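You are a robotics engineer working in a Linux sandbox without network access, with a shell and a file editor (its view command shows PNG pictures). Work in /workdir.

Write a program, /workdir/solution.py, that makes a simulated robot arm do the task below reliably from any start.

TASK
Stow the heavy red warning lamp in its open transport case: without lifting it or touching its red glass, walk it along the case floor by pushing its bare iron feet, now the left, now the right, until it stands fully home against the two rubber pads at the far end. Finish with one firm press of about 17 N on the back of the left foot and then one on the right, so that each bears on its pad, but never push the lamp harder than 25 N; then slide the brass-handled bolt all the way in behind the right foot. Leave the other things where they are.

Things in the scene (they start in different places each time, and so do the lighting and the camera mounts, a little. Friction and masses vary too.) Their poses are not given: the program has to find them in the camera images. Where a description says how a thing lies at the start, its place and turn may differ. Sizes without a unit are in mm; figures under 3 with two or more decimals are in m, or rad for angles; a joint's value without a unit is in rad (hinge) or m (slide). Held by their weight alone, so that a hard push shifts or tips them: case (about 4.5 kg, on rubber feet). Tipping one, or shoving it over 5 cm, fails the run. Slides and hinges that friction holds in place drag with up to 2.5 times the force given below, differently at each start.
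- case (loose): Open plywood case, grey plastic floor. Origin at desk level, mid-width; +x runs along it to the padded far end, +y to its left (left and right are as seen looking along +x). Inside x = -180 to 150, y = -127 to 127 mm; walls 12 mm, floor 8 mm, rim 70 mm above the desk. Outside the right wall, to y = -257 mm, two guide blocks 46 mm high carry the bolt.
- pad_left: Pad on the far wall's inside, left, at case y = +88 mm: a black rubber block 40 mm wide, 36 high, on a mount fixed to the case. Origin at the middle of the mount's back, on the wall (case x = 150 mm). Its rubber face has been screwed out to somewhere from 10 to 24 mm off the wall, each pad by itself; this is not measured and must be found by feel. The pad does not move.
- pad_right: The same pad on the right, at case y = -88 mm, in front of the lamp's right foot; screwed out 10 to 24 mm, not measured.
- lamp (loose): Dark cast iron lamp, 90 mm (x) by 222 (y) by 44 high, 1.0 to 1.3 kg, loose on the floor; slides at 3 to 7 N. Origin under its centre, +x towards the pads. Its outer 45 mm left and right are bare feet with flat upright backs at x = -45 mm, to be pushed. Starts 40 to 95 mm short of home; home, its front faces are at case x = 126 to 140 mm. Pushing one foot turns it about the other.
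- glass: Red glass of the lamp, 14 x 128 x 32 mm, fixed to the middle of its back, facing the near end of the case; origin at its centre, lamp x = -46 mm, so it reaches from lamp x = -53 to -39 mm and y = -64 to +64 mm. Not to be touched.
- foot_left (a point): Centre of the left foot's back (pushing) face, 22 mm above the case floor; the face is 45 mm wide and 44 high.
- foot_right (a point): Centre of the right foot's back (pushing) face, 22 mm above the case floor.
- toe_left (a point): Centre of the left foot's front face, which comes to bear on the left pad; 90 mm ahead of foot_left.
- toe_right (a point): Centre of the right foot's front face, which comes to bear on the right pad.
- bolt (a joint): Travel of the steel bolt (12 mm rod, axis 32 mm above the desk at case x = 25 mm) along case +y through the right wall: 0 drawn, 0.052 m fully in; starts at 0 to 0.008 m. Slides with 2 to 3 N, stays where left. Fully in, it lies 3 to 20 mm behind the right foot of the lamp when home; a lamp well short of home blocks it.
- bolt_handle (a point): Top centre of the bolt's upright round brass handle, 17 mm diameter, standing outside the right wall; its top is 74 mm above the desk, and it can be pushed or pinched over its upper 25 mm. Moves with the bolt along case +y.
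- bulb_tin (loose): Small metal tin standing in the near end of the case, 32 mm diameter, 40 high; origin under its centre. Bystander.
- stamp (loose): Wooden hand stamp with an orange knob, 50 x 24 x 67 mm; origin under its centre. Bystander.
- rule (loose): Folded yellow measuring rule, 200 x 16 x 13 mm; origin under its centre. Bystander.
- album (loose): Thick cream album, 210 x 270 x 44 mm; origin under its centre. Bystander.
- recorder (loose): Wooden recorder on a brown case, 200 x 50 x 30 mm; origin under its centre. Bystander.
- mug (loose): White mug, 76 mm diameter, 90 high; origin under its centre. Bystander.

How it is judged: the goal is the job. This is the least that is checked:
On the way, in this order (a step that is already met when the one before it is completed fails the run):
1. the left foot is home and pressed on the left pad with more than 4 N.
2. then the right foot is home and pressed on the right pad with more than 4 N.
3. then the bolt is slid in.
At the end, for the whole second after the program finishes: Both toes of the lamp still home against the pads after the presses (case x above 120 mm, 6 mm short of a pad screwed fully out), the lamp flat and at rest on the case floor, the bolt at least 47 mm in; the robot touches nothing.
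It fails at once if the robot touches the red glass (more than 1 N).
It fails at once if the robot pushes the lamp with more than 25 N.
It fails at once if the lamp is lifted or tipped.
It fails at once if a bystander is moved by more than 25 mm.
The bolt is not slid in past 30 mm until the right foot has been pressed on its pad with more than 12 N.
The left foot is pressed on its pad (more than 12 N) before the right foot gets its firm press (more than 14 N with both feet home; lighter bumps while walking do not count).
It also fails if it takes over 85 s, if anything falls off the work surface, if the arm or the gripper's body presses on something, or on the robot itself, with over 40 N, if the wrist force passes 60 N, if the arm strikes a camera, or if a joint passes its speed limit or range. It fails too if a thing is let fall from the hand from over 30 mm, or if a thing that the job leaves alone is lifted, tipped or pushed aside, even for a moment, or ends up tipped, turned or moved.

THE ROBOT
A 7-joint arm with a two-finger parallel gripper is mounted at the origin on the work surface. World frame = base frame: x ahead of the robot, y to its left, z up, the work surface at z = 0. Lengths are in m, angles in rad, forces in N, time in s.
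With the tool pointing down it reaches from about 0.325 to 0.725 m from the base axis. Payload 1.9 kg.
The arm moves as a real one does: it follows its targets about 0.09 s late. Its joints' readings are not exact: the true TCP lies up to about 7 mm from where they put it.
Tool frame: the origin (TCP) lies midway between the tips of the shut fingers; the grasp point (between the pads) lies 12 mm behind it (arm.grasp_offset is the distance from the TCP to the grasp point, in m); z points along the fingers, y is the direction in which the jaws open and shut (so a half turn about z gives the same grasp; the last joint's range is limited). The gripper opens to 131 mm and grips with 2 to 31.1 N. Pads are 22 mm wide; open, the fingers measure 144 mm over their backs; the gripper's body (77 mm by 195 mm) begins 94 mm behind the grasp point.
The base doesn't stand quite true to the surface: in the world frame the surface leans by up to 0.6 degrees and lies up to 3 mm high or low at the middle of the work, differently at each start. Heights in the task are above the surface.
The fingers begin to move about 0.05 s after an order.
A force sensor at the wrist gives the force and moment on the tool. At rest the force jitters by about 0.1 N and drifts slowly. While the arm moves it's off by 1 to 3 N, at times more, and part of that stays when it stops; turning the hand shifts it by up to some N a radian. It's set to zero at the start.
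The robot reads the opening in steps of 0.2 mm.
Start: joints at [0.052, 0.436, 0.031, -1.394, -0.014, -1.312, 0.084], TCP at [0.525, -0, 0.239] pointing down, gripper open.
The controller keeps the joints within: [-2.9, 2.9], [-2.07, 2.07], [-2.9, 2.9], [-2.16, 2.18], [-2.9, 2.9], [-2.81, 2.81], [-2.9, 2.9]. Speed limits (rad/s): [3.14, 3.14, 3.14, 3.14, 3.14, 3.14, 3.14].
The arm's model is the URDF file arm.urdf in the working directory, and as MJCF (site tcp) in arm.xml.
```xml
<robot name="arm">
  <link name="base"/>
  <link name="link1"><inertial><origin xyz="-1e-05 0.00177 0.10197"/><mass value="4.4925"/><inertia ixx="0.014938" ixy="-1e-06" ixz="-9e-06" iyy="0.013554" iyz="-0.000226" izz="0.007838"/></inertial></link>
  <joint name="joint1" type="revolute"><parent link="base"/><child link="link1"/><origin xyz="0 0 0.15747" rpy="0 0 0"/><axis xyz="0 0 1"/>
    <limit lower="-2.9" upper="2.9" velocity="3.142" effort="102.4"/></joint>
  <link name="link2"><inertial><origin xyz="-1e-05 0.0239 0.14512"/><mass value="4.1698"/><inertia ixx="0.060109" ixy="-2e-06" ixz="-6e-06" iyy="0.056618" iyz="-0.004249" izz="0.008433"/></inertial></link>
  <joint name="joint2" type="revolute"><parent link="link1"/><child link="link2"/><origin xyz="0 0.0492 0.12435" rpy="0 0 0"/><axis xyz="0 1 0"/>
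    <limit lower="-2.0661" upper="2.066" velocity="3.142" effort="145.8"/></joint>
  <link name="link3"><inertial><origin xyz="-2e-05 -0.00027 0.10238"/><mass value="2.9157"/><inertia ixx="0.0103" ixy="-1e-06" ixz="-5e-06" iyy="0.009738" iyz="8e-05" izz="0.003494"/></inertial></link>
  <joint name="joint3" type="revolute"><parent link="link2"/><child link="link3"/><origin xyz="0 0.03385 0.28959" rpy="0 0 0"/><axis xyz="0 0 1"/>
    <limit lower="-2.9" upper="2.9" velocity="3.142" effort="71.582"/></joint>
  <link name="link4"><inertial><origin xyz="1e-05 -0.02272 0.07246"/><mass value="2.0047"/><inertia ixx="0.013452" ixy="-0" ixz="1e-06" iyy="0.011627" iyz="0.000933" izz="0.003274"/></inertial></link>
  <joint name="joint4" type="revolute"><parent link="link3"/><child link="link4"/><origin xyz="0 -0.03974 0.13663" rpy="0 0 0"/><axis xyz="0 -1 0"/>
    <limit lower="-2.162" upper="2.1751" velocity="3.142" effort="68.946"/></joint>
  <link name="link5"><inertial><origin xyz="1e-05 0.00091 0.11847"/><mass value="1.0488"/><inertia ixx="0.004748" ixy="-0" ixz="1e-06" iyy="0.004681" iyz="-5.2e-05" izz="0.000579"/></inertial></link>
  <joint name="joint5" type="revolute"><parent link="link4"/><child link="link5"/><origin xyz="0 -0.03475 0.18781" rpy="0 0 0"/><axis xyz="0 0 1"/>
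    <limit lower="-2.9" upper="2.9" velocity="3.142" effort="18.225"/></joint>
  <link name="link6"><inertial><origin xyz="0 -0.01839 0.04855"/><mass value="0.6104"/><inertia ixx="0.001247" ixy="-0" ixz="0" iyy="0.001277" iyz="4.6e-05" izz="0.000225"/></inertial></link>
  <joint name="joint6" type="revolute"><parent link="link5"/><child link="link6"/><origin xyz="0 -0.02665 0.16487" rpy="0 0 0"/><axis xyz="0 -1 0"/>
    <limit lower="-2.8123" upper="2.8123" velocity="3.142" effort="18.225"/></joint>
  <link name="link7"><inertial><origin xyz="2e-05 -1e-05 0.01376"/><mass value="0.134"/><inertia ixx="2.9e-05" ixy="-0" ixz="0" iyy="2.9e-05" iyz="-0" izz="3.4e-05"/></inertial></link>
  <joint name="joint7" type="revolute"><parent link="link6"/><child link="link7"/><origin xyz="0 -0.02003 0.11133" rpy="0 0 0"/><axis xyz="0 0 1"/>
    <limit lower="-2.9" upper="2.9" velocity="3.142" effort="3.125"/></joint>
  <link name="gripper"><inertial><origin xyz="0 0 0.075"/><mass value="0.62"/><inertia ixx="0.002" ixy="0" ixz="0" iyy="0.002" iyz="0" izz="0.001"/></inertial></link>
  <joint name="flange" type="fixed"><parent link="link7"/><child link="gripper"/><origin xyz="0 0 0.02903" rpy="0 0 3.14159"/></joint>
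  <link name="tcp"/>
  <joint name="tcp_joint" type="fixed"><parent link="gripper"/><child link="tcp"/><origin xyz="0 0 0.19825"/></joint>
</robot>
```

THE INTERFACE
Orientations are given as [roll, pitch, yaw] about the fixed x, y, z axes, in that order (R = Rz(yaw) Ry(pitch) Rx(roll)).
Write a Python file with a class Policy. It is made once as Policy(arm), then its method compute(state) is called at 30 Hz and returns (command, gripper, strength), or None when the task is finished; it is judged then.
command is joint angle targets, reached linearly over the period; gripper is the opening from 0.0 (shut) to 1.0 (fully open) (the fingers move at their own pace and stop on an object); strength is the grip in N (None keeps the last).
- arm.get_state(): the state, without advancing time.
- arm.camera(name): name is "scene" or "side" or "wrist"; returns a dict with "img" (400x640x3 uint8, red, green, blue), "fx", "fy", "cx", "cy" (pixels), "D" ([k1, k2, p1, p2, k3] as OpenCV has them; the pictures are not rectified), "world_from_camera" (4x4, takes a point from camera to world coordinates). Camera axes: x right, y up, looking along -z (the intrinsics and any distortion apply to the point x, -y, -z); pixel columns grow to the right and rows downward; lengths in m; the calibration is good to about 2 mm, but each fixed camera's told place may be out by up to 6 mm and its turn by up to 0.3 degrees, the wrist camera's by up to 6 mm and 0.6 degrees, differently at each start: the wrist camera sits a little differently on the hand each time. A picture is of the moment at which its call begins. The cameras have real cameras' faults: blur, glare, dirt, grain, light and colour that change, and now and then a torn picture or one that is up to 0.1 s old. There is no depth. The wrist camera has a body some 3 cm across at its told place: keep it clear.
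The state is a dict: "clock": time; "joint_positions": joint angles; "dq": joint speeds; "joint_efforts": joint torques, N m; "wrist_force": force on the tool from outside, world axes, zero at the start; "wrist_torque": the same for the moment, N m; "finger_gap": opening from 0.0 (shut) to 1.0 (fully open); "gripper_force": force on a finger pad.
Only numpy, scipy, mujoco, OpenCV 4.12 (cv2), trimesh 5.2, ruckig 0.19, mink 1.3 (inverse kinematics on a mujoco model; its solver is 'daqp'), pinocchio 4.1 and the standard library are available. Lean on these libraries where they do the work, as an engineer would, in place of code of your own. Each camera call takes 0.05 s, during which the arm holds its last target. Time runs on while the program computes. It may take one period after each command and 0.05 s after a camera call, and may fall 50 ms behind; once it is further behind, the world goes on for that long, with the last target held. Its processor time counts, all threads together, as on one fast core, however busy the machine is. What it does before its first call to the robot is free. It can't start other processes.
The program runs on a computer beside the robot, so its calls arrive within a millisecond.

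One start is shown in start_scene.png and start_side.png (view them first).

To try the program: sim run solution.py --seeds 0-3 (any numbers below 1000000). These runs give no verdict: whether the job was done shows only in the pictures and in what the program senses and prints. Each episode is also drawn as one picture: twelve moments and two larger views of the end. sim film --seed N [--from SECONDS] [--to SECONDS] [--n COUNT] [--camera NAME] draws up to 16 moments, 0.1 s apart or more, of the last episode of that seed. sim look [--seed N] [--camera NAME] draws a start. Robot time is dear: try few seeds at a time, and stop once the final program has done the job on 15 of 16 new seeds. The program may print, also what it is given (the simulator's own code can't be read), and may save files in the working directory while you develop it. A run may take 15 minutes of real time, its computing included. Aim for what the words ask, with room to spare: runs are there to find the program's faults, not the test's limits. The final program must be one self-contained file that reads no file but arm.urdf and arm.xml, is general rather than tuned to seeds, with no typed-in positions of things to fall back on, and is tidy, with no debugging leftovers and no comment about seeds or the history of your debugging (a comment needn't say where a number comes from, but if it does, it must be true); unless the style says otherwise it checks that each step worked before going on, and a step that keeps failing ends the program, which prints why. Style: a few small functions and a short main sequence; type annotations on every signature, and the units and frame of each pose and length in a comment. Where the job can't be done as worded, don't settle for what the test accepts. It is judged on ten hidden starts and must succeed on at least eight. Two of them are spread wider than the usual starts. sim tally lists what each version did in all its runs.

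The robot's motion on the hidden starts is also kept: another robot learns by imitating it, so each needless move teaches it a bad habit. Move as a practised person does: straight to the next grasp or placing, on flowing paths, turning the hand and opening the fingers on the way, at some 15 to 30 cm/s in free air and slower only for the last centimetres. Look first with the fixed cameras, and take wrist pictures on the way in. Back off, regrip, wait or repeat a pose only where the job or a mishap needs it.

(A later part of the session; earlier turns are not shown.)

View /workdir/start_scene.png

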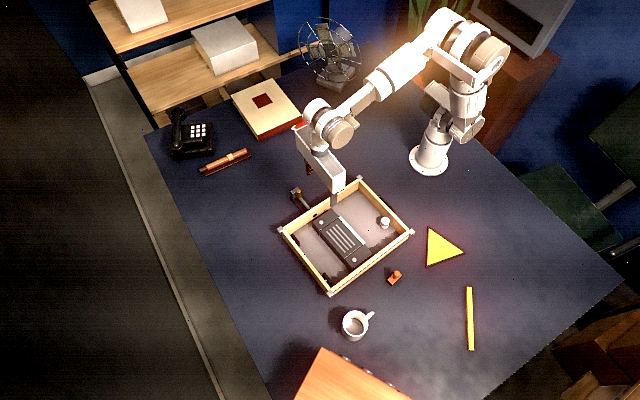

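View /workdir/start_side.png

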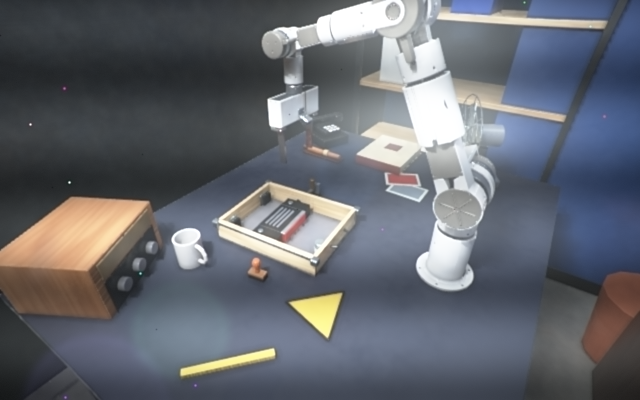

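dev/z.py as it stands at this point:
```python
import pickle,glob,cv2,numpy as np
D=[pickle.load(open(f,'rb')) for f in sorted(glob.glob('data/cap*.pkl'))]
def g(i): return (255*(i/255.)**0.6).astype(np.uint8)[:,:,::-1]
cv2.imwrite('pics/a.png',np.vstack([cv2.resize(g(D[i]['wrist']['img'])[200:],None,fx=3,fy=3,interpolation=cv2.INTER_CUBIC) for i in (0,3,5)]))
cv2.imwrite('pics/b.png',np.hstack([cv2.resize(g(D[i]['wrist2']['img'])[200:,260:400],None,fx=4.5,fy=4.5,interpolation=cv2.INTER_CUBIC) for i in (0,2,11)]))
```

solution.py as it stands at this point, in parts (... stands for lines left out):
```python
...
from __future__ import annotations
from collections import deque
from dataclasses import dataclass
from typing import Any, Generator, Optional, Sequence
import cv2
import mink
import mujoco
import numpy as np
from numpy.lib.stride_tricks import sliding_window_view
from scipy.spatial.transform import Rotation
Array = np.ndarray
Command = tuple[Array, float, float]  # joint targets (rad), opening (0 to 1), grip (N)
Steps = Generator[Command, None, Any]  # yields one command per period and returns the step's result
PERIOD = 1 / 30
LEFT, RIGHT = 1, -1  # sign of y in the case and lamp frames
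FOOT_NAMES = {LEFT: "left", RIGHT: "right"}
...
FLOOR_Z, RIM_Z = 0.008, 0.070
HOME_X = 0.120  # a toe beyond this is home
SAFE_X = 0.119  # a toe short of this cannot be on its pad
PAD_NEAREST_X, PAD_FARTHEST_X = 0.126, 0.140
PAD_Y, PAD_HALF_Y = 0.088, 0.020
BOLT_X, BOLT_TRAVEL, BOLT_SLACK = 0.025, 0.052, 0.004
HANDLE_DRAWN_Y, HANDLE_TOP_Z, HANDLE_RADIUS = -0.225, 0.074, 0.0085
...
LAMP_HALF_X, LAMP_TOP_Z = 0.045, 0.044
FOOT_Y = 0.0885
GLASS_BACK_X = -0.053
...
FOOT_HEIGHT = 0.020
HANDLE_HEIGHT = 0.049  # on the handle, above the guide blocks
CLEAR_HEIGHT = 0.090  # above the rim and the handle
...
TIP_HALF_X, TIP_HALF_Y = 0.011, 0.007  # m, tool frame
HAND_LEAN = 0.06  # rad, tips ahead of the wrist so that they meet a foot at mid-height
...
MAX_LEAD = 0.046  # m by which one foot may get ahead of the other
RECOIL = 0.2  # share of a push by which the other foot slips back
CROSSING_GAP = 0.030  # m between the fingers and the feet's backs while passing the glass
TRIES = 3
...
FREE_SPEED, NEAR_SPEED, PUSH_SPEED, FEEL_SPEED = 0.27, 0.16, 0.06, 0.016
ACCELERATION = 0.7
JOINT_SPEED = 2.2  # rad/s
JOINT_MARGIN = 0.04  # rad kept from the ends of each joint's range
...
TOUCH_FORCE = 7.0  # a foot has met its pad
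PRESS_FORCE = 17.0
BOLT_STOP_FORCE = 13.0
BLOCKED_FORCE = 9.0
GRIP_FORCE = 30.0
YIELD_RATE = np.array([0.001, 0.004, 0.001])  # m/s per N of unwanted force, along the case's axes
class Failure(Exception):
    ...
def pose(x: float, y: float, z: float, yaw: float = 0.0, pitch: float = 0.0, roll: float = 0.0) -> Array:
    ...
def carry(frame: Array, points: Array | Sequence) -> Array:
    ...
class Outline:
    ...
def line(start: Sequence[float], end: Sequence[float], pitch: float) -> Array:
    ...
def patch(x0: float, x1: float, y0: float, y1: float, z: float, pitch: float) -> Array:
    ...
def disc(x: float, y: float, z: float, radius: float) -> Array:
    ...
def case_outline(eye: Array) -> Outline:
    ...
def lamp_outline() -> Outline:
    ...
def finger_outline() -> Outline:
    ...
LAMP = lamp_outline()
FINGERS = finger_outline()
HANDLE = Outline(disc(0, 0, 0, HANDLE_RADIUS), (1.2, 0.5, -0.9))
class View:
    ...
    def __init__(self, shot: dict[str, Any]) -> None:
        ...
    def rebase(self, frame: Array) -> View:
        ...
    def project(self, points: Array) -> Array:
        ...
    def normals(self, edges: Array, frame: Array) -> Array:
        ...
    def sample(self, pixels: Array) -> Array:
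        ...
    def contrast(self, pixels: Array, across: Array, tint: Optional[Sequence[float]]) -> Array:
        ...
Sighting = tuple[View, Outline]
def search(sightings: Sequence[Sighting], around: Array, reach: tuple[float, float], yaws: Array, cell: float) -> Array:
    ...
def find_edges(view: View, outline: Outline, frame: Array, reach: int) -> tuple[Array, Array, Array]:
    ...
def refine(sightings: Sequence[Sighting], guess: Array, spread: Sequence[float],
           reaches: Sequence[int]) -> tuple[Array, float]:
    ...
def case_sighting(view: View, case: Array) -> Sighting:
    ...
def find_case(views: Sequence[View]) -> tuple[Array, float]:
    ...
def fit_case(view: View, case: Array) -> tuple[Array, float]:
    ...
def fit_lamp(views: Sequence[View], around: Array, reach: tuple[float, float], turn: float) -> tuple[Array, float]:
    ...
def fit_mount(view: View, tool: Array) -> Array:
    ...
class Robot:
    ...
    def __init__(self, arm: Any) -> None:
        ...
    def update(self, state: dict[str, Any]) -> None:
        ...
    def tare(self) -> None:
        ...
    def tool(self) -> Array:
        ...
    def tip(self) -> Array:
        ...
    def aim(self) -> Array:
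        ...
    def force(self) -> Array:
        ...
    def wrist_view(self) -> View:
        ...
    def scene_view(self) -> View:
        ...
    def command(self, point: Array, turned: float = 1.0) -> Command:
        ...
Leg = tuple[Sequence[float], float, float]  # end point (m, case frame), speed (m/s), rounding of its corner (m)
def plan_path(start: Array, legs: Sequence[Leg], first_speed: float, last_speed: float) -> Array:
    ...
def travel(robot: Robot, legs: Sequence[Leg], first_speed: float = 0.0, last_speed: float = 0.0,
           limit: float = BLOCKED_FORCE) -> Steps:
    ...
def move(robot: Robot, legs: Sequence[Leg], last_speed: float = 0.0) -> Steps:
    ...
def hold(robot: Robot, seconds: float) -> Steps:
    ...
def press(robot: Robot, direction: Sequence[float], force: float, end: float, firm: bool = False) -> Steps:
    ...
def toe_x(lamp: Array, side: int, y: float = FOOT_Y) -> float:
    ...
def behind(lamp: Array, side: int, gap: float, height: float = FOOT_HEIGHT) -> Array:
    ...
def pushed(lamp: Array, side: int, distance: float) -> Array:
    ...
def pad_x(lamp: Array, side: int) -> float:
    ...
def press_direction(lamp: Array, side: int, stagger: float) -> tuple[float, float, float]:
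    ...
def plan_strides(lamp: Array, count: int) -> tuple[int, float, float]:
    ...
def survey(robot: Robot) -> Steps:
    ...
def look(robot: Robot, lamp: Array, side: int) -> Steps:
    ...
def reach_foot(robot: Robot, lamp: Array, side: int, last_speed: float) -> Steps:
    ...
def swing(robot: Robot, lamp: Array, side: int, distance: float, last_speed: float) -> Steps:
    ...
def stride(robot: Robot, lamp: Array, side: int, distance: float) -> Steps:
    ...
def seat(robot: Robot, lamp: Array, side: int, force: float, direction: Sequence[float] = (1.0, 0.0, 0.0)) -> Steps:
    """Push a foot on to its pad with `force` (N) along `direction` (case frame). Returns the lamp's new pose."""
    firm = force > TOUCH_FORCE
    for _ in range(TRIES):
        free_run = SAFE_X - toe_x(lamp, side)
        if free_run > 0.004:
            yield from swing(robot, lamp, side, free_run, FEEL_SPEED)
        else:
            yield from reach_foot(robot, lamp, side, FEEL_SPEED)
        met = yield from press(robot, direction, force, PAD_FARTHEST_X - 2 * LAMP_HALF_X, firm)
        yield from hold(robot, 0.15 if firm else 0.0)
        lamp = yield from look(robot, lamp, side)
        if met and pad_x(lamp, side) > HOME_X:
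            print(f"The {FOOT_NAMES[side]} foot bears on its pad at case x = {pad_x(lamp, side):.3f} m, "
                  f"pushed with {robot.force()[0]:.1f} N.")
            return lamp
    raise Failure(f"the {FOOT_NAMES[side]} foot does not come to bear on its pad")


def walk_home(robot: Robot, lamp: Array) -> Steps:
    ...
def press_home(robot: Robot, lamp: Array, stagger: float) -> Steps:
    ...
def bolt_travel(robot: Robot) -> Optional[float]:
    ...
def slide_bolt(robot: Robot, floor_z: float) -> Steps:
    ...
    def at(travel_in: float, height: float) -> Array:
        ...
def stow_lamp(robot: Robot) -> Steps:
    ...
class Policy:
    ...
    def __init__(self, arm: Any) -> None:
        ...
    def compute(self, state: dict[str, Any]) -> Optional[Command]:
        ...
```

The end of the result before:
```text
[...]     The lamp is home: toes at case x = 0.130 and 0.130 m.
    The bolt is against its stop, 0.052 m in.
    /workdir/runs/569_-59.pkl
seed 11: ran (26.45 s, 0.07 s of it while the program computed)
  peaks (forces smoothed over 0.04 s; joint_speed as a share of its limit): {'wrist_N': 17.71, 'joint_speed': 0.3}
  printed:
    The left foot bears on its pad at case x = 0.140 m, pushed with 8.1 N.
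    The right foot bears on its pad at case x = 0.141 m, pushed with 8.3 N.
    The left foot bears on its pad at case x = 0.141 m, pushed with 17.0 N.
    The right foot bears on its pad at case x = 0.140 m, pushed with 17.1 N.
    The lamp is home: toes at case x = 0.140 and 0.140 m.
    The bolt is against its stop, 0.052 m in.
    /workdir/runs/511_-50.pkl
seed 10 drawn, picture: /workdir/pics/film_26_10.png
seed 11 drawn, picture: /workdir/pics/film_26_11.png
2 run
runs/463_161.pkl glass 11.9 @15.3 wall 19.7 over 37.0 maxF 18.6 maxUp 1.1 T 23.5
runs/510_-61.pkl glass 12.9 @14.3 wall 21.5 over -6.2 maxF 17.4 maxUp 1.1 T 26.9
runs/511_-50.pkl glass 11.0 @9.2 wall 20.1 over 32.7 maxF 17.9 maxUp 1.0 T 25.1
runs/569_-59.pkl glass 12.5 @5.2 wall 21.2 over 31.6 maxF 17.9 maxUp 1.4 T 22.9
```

```bash
cd /workdir; sim run solution.py --seeds 100-107 | sed 's/ foot bears on its pad at case x =//; s/(forces smoothed.*limit)//'
```

```text
seed 100: ran (25.25 s)
  peaks : {'wrist_N': 17.95, 'joint_speed': 0.26}
  printed:
    The left 0.132 m, pushed with 8.4 N.
    The right 0.140 m, pushed with 8.2 N.
    The left 0.133 m, pushed with 17.2 N.
    The right 0.140 m, pushed with 17.2 N.
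    The lamp is home: toes at case x = 0.132 and 0.139 m.
    The bolt is against its stop, 0.052 m in.
seed 101: ran (24.98 s)
  peaks : {'wrist_N': 17.65, 'joint_speed': 0.29}
  printed:
    The left 0.140 m, pushed with 8.1 N.
    The right 0.129 m, pushed with 8.4 N.
    The left 0.140 m, pushed with 17.1 N.
    The right 0.128 m, pushed with 16.9 N.
    The lamp is home: toes at case x = 0.139 and 0.127 m.
    The bolt is against its stop, 0.052 m in.
seed 102: ran (22.8 s, 0.07 s of it while the program computed)
  peaks : {'wrist_N': 17.75, 'joint_speed': 0.25}
  printed:
    The left 0.133 m, pushed with 8.5 N.
    The right 0.127 m, pushed with 8.3 N.
    The left 0.133 m, pushed with 17.3 N.
    The right 0.127 m, pushed with 17.3 N.
    The lamp is home: toes at case x = 0.132 and 0.127 m.
    The bolt is against its stop, 0.052 m in.
seed 103: ran (22.5 s)
  peaks : {'wrist_N': 18.07, 'joint_speed': 0.24}
  printed:
    The left 0.128 m, pushed with 8.0 N.
    The right 0.137 m, pushed with 8.5 N.
    The left 0.128 m, pushed with 17.2 N.
    The right 0.137 m, pushed with 17.0 N.
    The lamp is home: toes at case x = 0.127 and 0.136 m.
    The bolt is against its stop, 0.051 m in.
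seed 104: ran (24.78 s)
  peaks : {'wrist_N': 18.22, 'joint_speed': 0.21}
  printed:
    The left 0.129 m, pushed with 8.3 N.
    The right 0.138 m, pushed with 8.5 N.
    The left 0.129 m, pushed with 17.0 N.
    The right 0.138 m, pushed with 17.0 N.
    The lamp is home: toes at case x = 0.128 and 0.137 m.
    The bolt is against its stop, 0.052 m in.
seed 105: ran (25.25 s)
  peaks : {'wrist_N': 17.7, 'joint_speed': 0.24}
  printed:
    The left 0.137 m, pushed with 8.2 N.
    The right 0.136 m, pushed with 8.2 N.
    The left 0.137 m, pushed with 17.1 N.
    The right 0.136 m, pushed with 17.2 N.
    The lamp is home: toes at case x = 0.136 and 0.136 m.
    The bolt is against its stop, 0.052 m in.
seed 106: ran (22.83 s)
  peaks : {'wrist_N': 17.56, 'joint_speed': 0.18}
  printed:
    The left 0.137 m, pushed with 8.5 N.
    The right 0.136 m, pushed with 8.4 N.
    The left 0.137 m, pushed with 17.0 N.
    The right 0.136 m, pushed with 17.2 N.
    The lamp is home: toes at case x = 0.137 and 0.136 m.
    The bolt is against its stop, 0.052 m in.
seed 107: ran (25.55 s)
  peaks : {'wrist_N': 17.88, 'joint_speed': 0.2}
  printed:
    The left 0.134 m, pushed with 8.6 N.
    The right 0.136 m, pushed with 8.4 N.
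    The left 0.135 m, pushed with 17.1 N.
    The right 0.136 m, pushed with 17.0 N.
    The lamp is home: toes at case x = 0.134 and 0.136 m.
    The bolt is against its stop, 0.052 m in.
seed 100 drawn, picture: /workdir/pics/film_34_100.png
seed 101 drawn, picture: /workdir/pics/film_34_101.png
seed 102 drawn, picture: /workdir/pics/film_34_102.png
seed 103 drawn, picture: /workdir/pics/film_34_103.png
seed 104 drawn, picture: /workdir/pics/film_34_104.png
seed 105 drawn, picture: /workdir/pics/film_34_105.png
seed 106 drawn, picture: /workdir/pics/film_34_106.png
seed 107 drawn, picture: /workdir/pics/film_34_107.png
8 run
```

```bash
cd /workdir; sim run solution.py --seeds 108-115 | sed 's/ foot bears on its pad at case x =//; s/(forces smoothed.*limit)//' | grep -v drawn; python - <<'E'
import cv2,glob,numpy as np
I=[cv2.imread(glob.glob(f'pics/film_*_{s}.png')[0])[675:] for s in range(100,116)]
I=[cv2.resize(i,None,fx=.55,fy=.55,interpolation=cv2.INTER_AREA) for i in I];I+=[I[0]*0]*2
cv2.imwrite('pics/a.png',np.vstack([np.hstack(I[i:i+3]) for i in range(0,18,3)]))
E
sim film --seed 101 --from 10.5 --to 18.5 --n 16 --camera wrist; sim tally
```

View /workdir/pics/a.png

```text
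seed 108: ran (22.83 s)
  peaks : {'wrist_N': 17.9, 'joint_speed': 0.2}
  printed:
    The left 0.127 m, pushed with 8.2 N.
    The right 0.136 m, pushed with 8.7 N.
    The left 0.128 m, pushed with 17.0 N.
    The right 0.136 m, pushed with 17.2 N.
    The lamp is home: toes at case x = 0.127 and 0.135 m.
    The bolt is against its stop, 0.051 m in.
seed 109: ran (25.48 s)
  peaks : {'wrist_N': 18.07, 'joint_speed': 0.21}
  printed:
    The left 0.135 m, pushed with 8.1 N.
    The right 0.131 m, pushed with 8.0 N.
    The left 0.136 m, pushed with 17.0 N.
    The right 0.131 m, pushed with 17.1 N.
    The lamp is home: toes at case x = 0.137 and 0.130 m.
    The bolt is against its stop, 0.052 m in.
seed 110: ran (22.5 s)
  peaks : {'wrist_N': 17.48, 'joint_speed': 0.25}
  printed:
    The left 0.130 m, pushed with 7.7 N.
    The right 0.130 m, pushed with 8.4 N.
    The left 0.131 m, pushed with 17.0 N.
    The right 0.129 m, pushed with 17.0 N.
    The lamp is home: toes at case x = 0.130 and 0.129 m.
    The bolt is against its stop, 0.052 m in.
seed 111: ran (23.43 s)
  peaks : {'wrist_N': 17.38, 'joint_speed': 0.21}
  printed:
    The left 0.134 m, pushed with 8.1 N.
    The right 0.134 m, pushed with 8.5 N.
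    The left 0.134 m, pushed with 17.2 N.
    The right 0.134 m, pushed with 16.8 N.
    The lamp is home: toes at case x = 0.133 and 0.134 m.
    The bolt is against its stop, 0.051 m in.
seed 112: ran (24.75 s)
  peaks : {'wrist_N': 17.85, 'joint_speed': 0.22}
  printed:
    The left 0.129 m, pushed with 8.5 N.
    The right 0.126 m, pushed with 8.4 N.
    The left 0.129 m, pushed with 16.9 N.
    The right 0.126 m, pushed with 17.0 N.
    The lamp is home: toes at case x = 0.128 and 0.125 m.
    The bolt is against its stop, 0.052 m in.
seed 113: ran (24.68 s)
  peaks : {'wrist_N': 18.25, 'joint_speed': 0.24}
  printed:
    The left 0.131 m, pushed with 8.3 N.
    The right 0.135 m, pushed with 8.7 N.
    The left 0.131 m, pushed with 17.0 N.
    The right 0.135 m, pushed with 16.9 N.
    The lamp is home: toes at case x = 0.130 and 0.135 m.
    The bolt is against its stop, 0.052 m in.
seed 114: ran (24.65 s)
  peaks : {'wrist_N': 17.69, 'joint_speed': 0.3}
  printed:
    The left 0.133 m, pushed with 7.9 N.
    The right 0.131 m, pushed with 8.2 N.
    The left 0.133 m, pushed with 17.1 N.
    The right 0.131 m, pushed with 17.2 N.
    The lamp is home: toes at case x = 0.133 and 0.131 m.
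    The bolt is against its stop, 0.053 m in.
seed 115: ran (22.63 s)
  peaks : {'wrist_N': 17.94, 'joint_speed': 0.26}
  printed:
    The left 0.130 m, pushed with 8.4 N.
    The right 0.128 m, pushed with 8.3 N.
    The left 0.130 m, pushed with 17.0 N.
    The right 0.129 m, pushed with 17.2 N.
    The lamp is home: toes at case x = 0.130 and 0.128 m.
    The bolt is against its stop, 0.052 m in.
8 run
picture: /workdir/pics/part_0_101.png
version 1, dev/cap.py: 12 runs, on seeds 0-11; peak wrist force 1 N, highest fall 0 mm, largest shift of a thing to be left alone 0 mm
version 2, dev/logged.py: 1 runs, on seeds 0; peak wrist force 23 N, highest fall 0 mm, largest shift of a thing to be left alone 0 mm
version 3, dev/logged.py: 1 runs, on seeds 1; peak wrist force 18 N, highest fall 0 mm, largest shift of a thing to be left alone 0 mm
version 4, dev/logged.py: 4 runs, on seeds 2-5; peak wrist force 18 N, highest fall 0 mm, largest shift of a thing to be left alone 0 mm
version 5, dev/logged.py: 4 runs, on seeds 5-8; peak wrist force 18 N, highest fall 0 mm, largest shift of a thing to be left alone 0 mm
version 6, dev/faulty.py: 1 runs, on seeds 9; peak wrist force 17 N, highest fall 0 mm, largest shift of a thing to be left alone 0 mm
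version 7, dev/logged.py: 3 runs, on seeds 0,10-11; peak wrist force 18 N, highest fall 0 mm, largest shift of a thing to be left alone 0 mm
version 8, solution.py as it stands: 16 runs, on seeds 100-115; peak wrist force 18 N, highest fall 0 mm, largest shift of a thing to be left alone 0 mm
```

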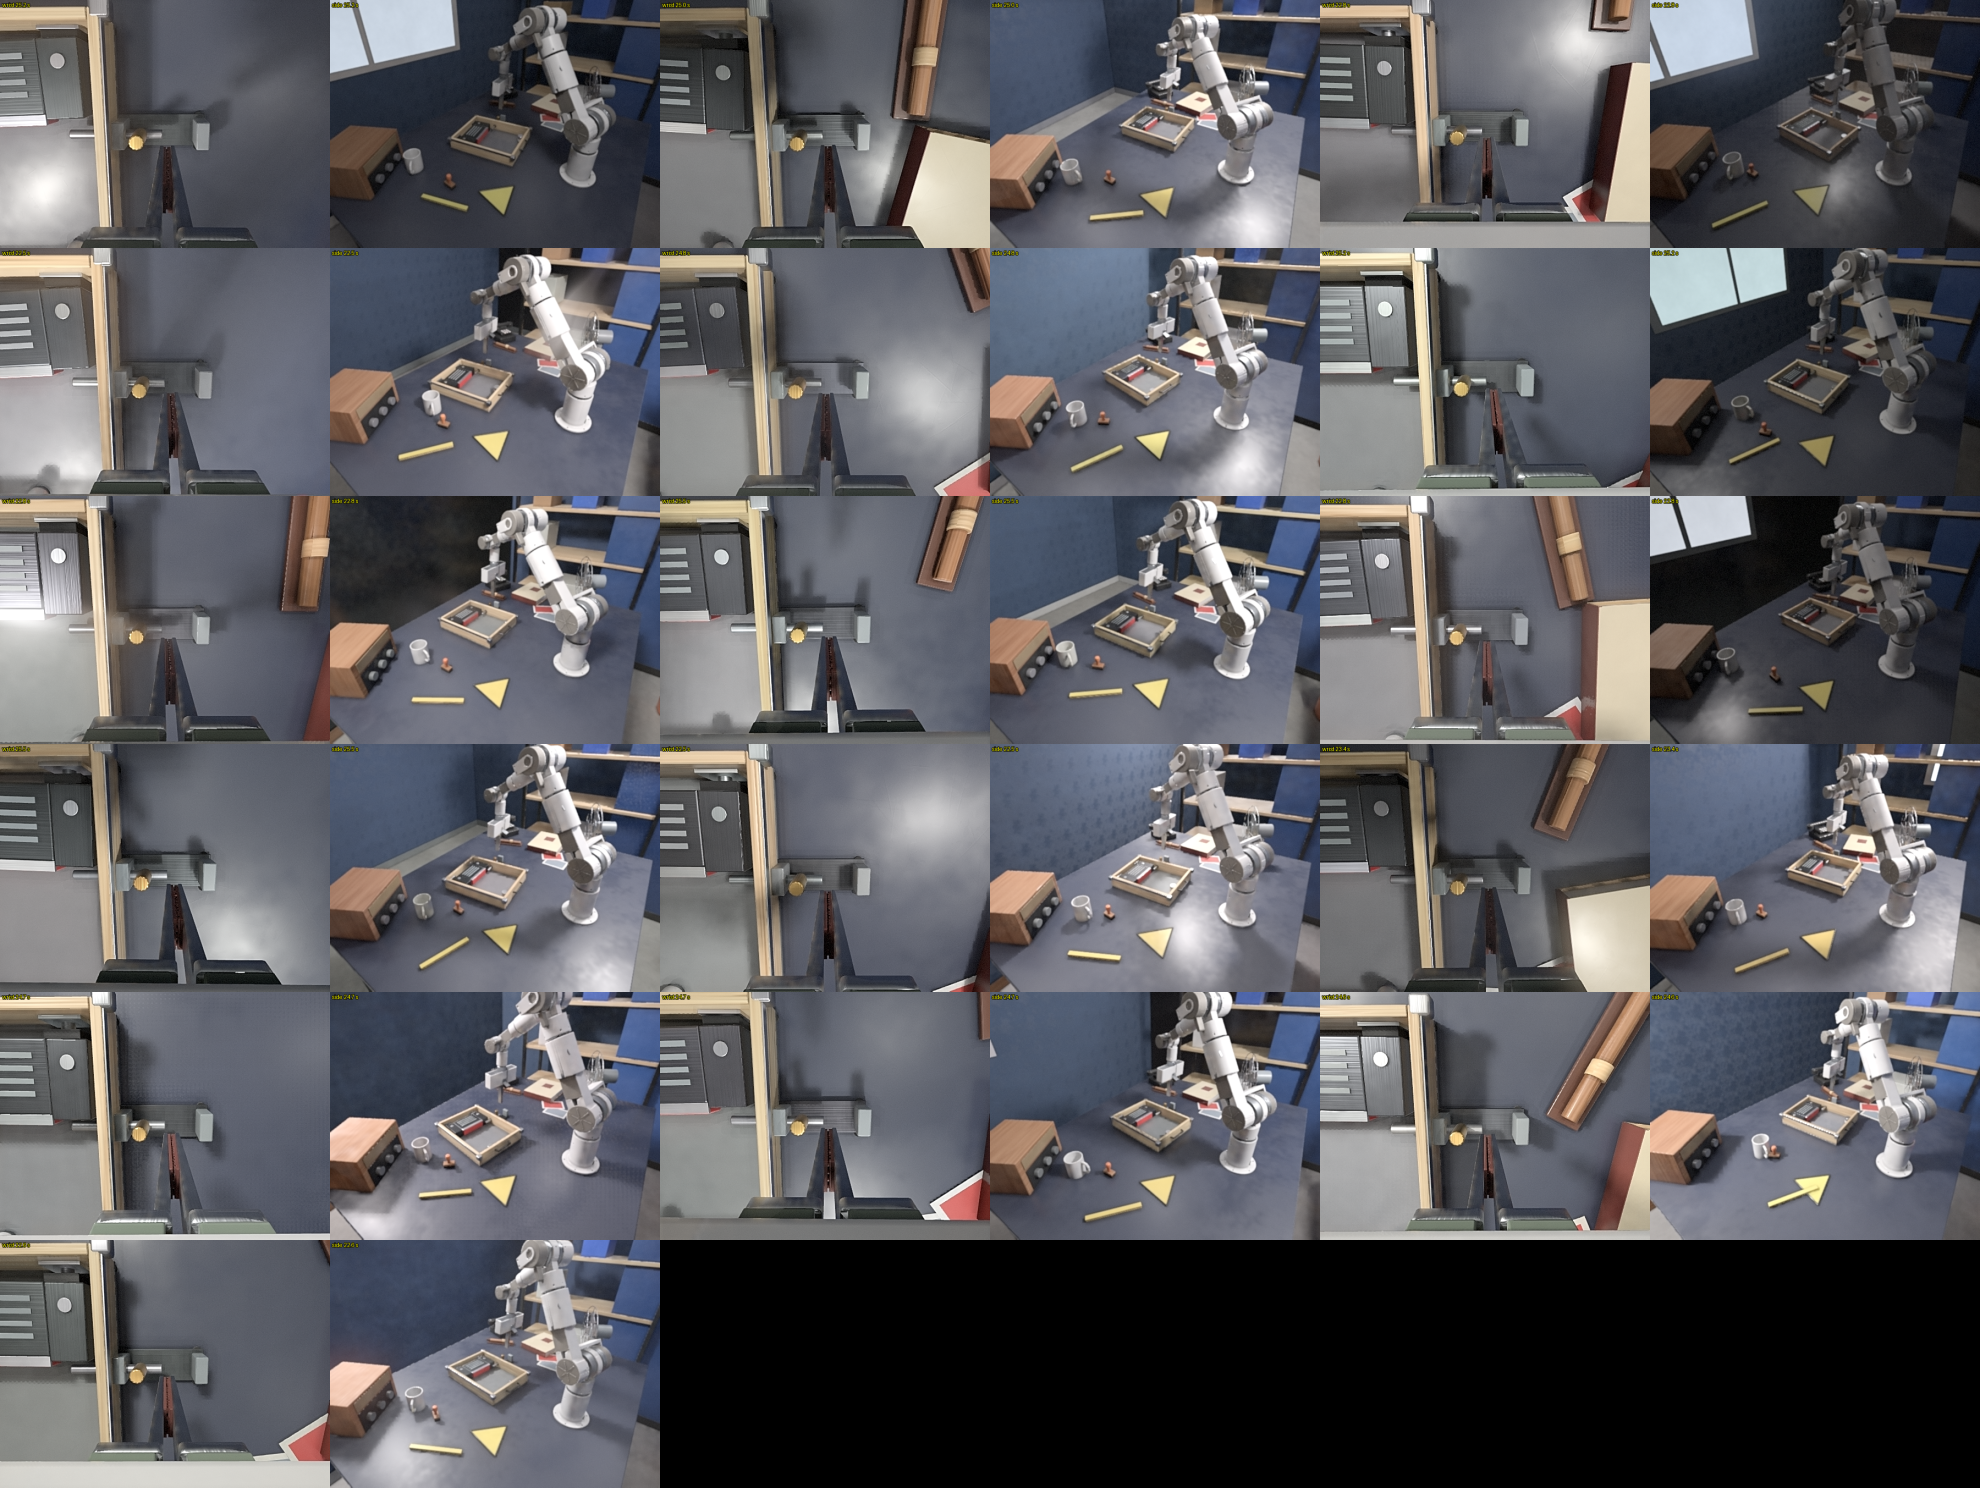

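View /workdir/pics/part_0_101.png

```bash
cd /workdir; grep -n -i -E "dbg|seed|debug|open\(" solution.py; python - <<'E'
import ast
t=ast.parse(open('/workdir/solution.py').read())
print([f.name for f in ast.walk(t) if isinstance(f,ast.FunctionDef) and (f.returns is None or any(a.annotation is None and a.arg!='self' for a in f.args.args))])
names=[n.id for n in ast.walk(t) if isinstance(n,ast.Name)];print([n for n in set(names) if n.isupper() and names.count(n)<2])
E
wc -l solution.py
```

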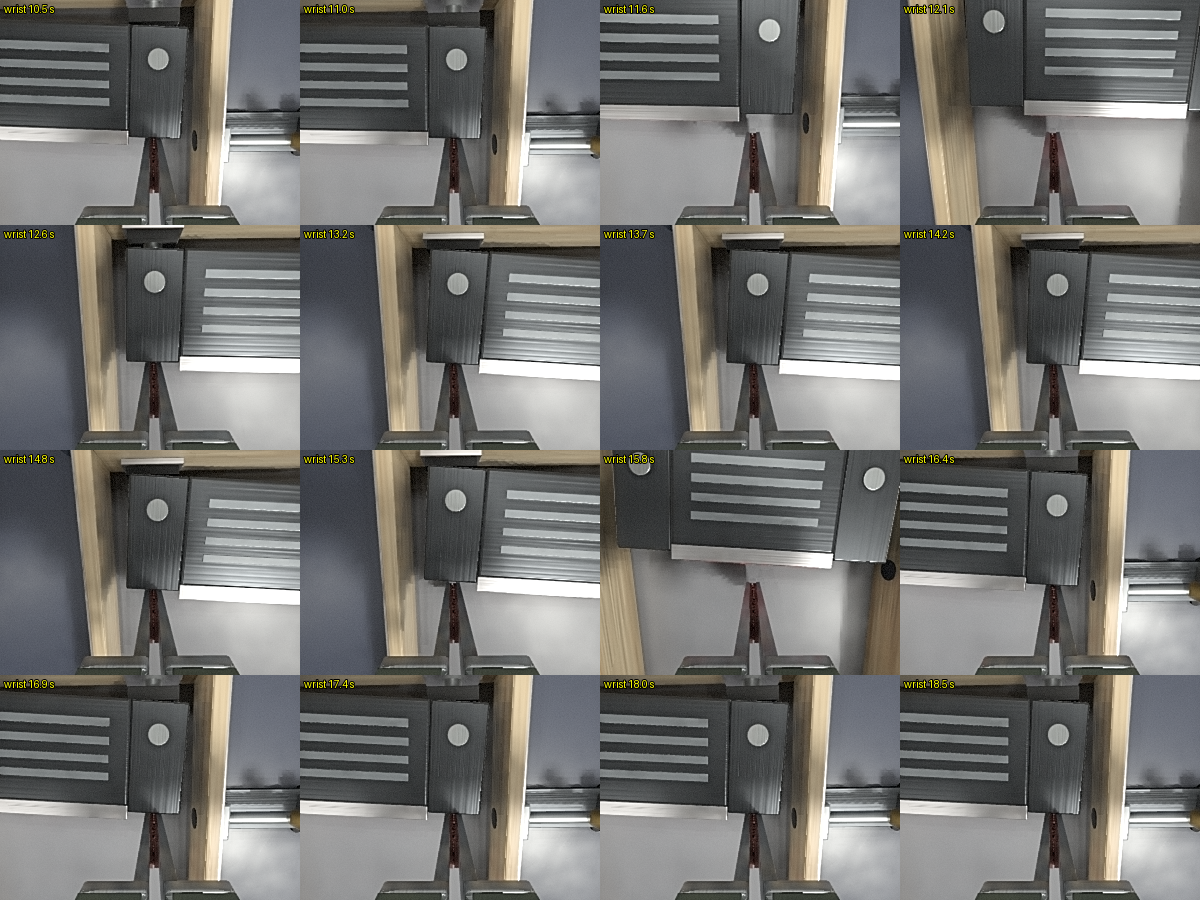

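```text
[]
[]
680 solution.py
```

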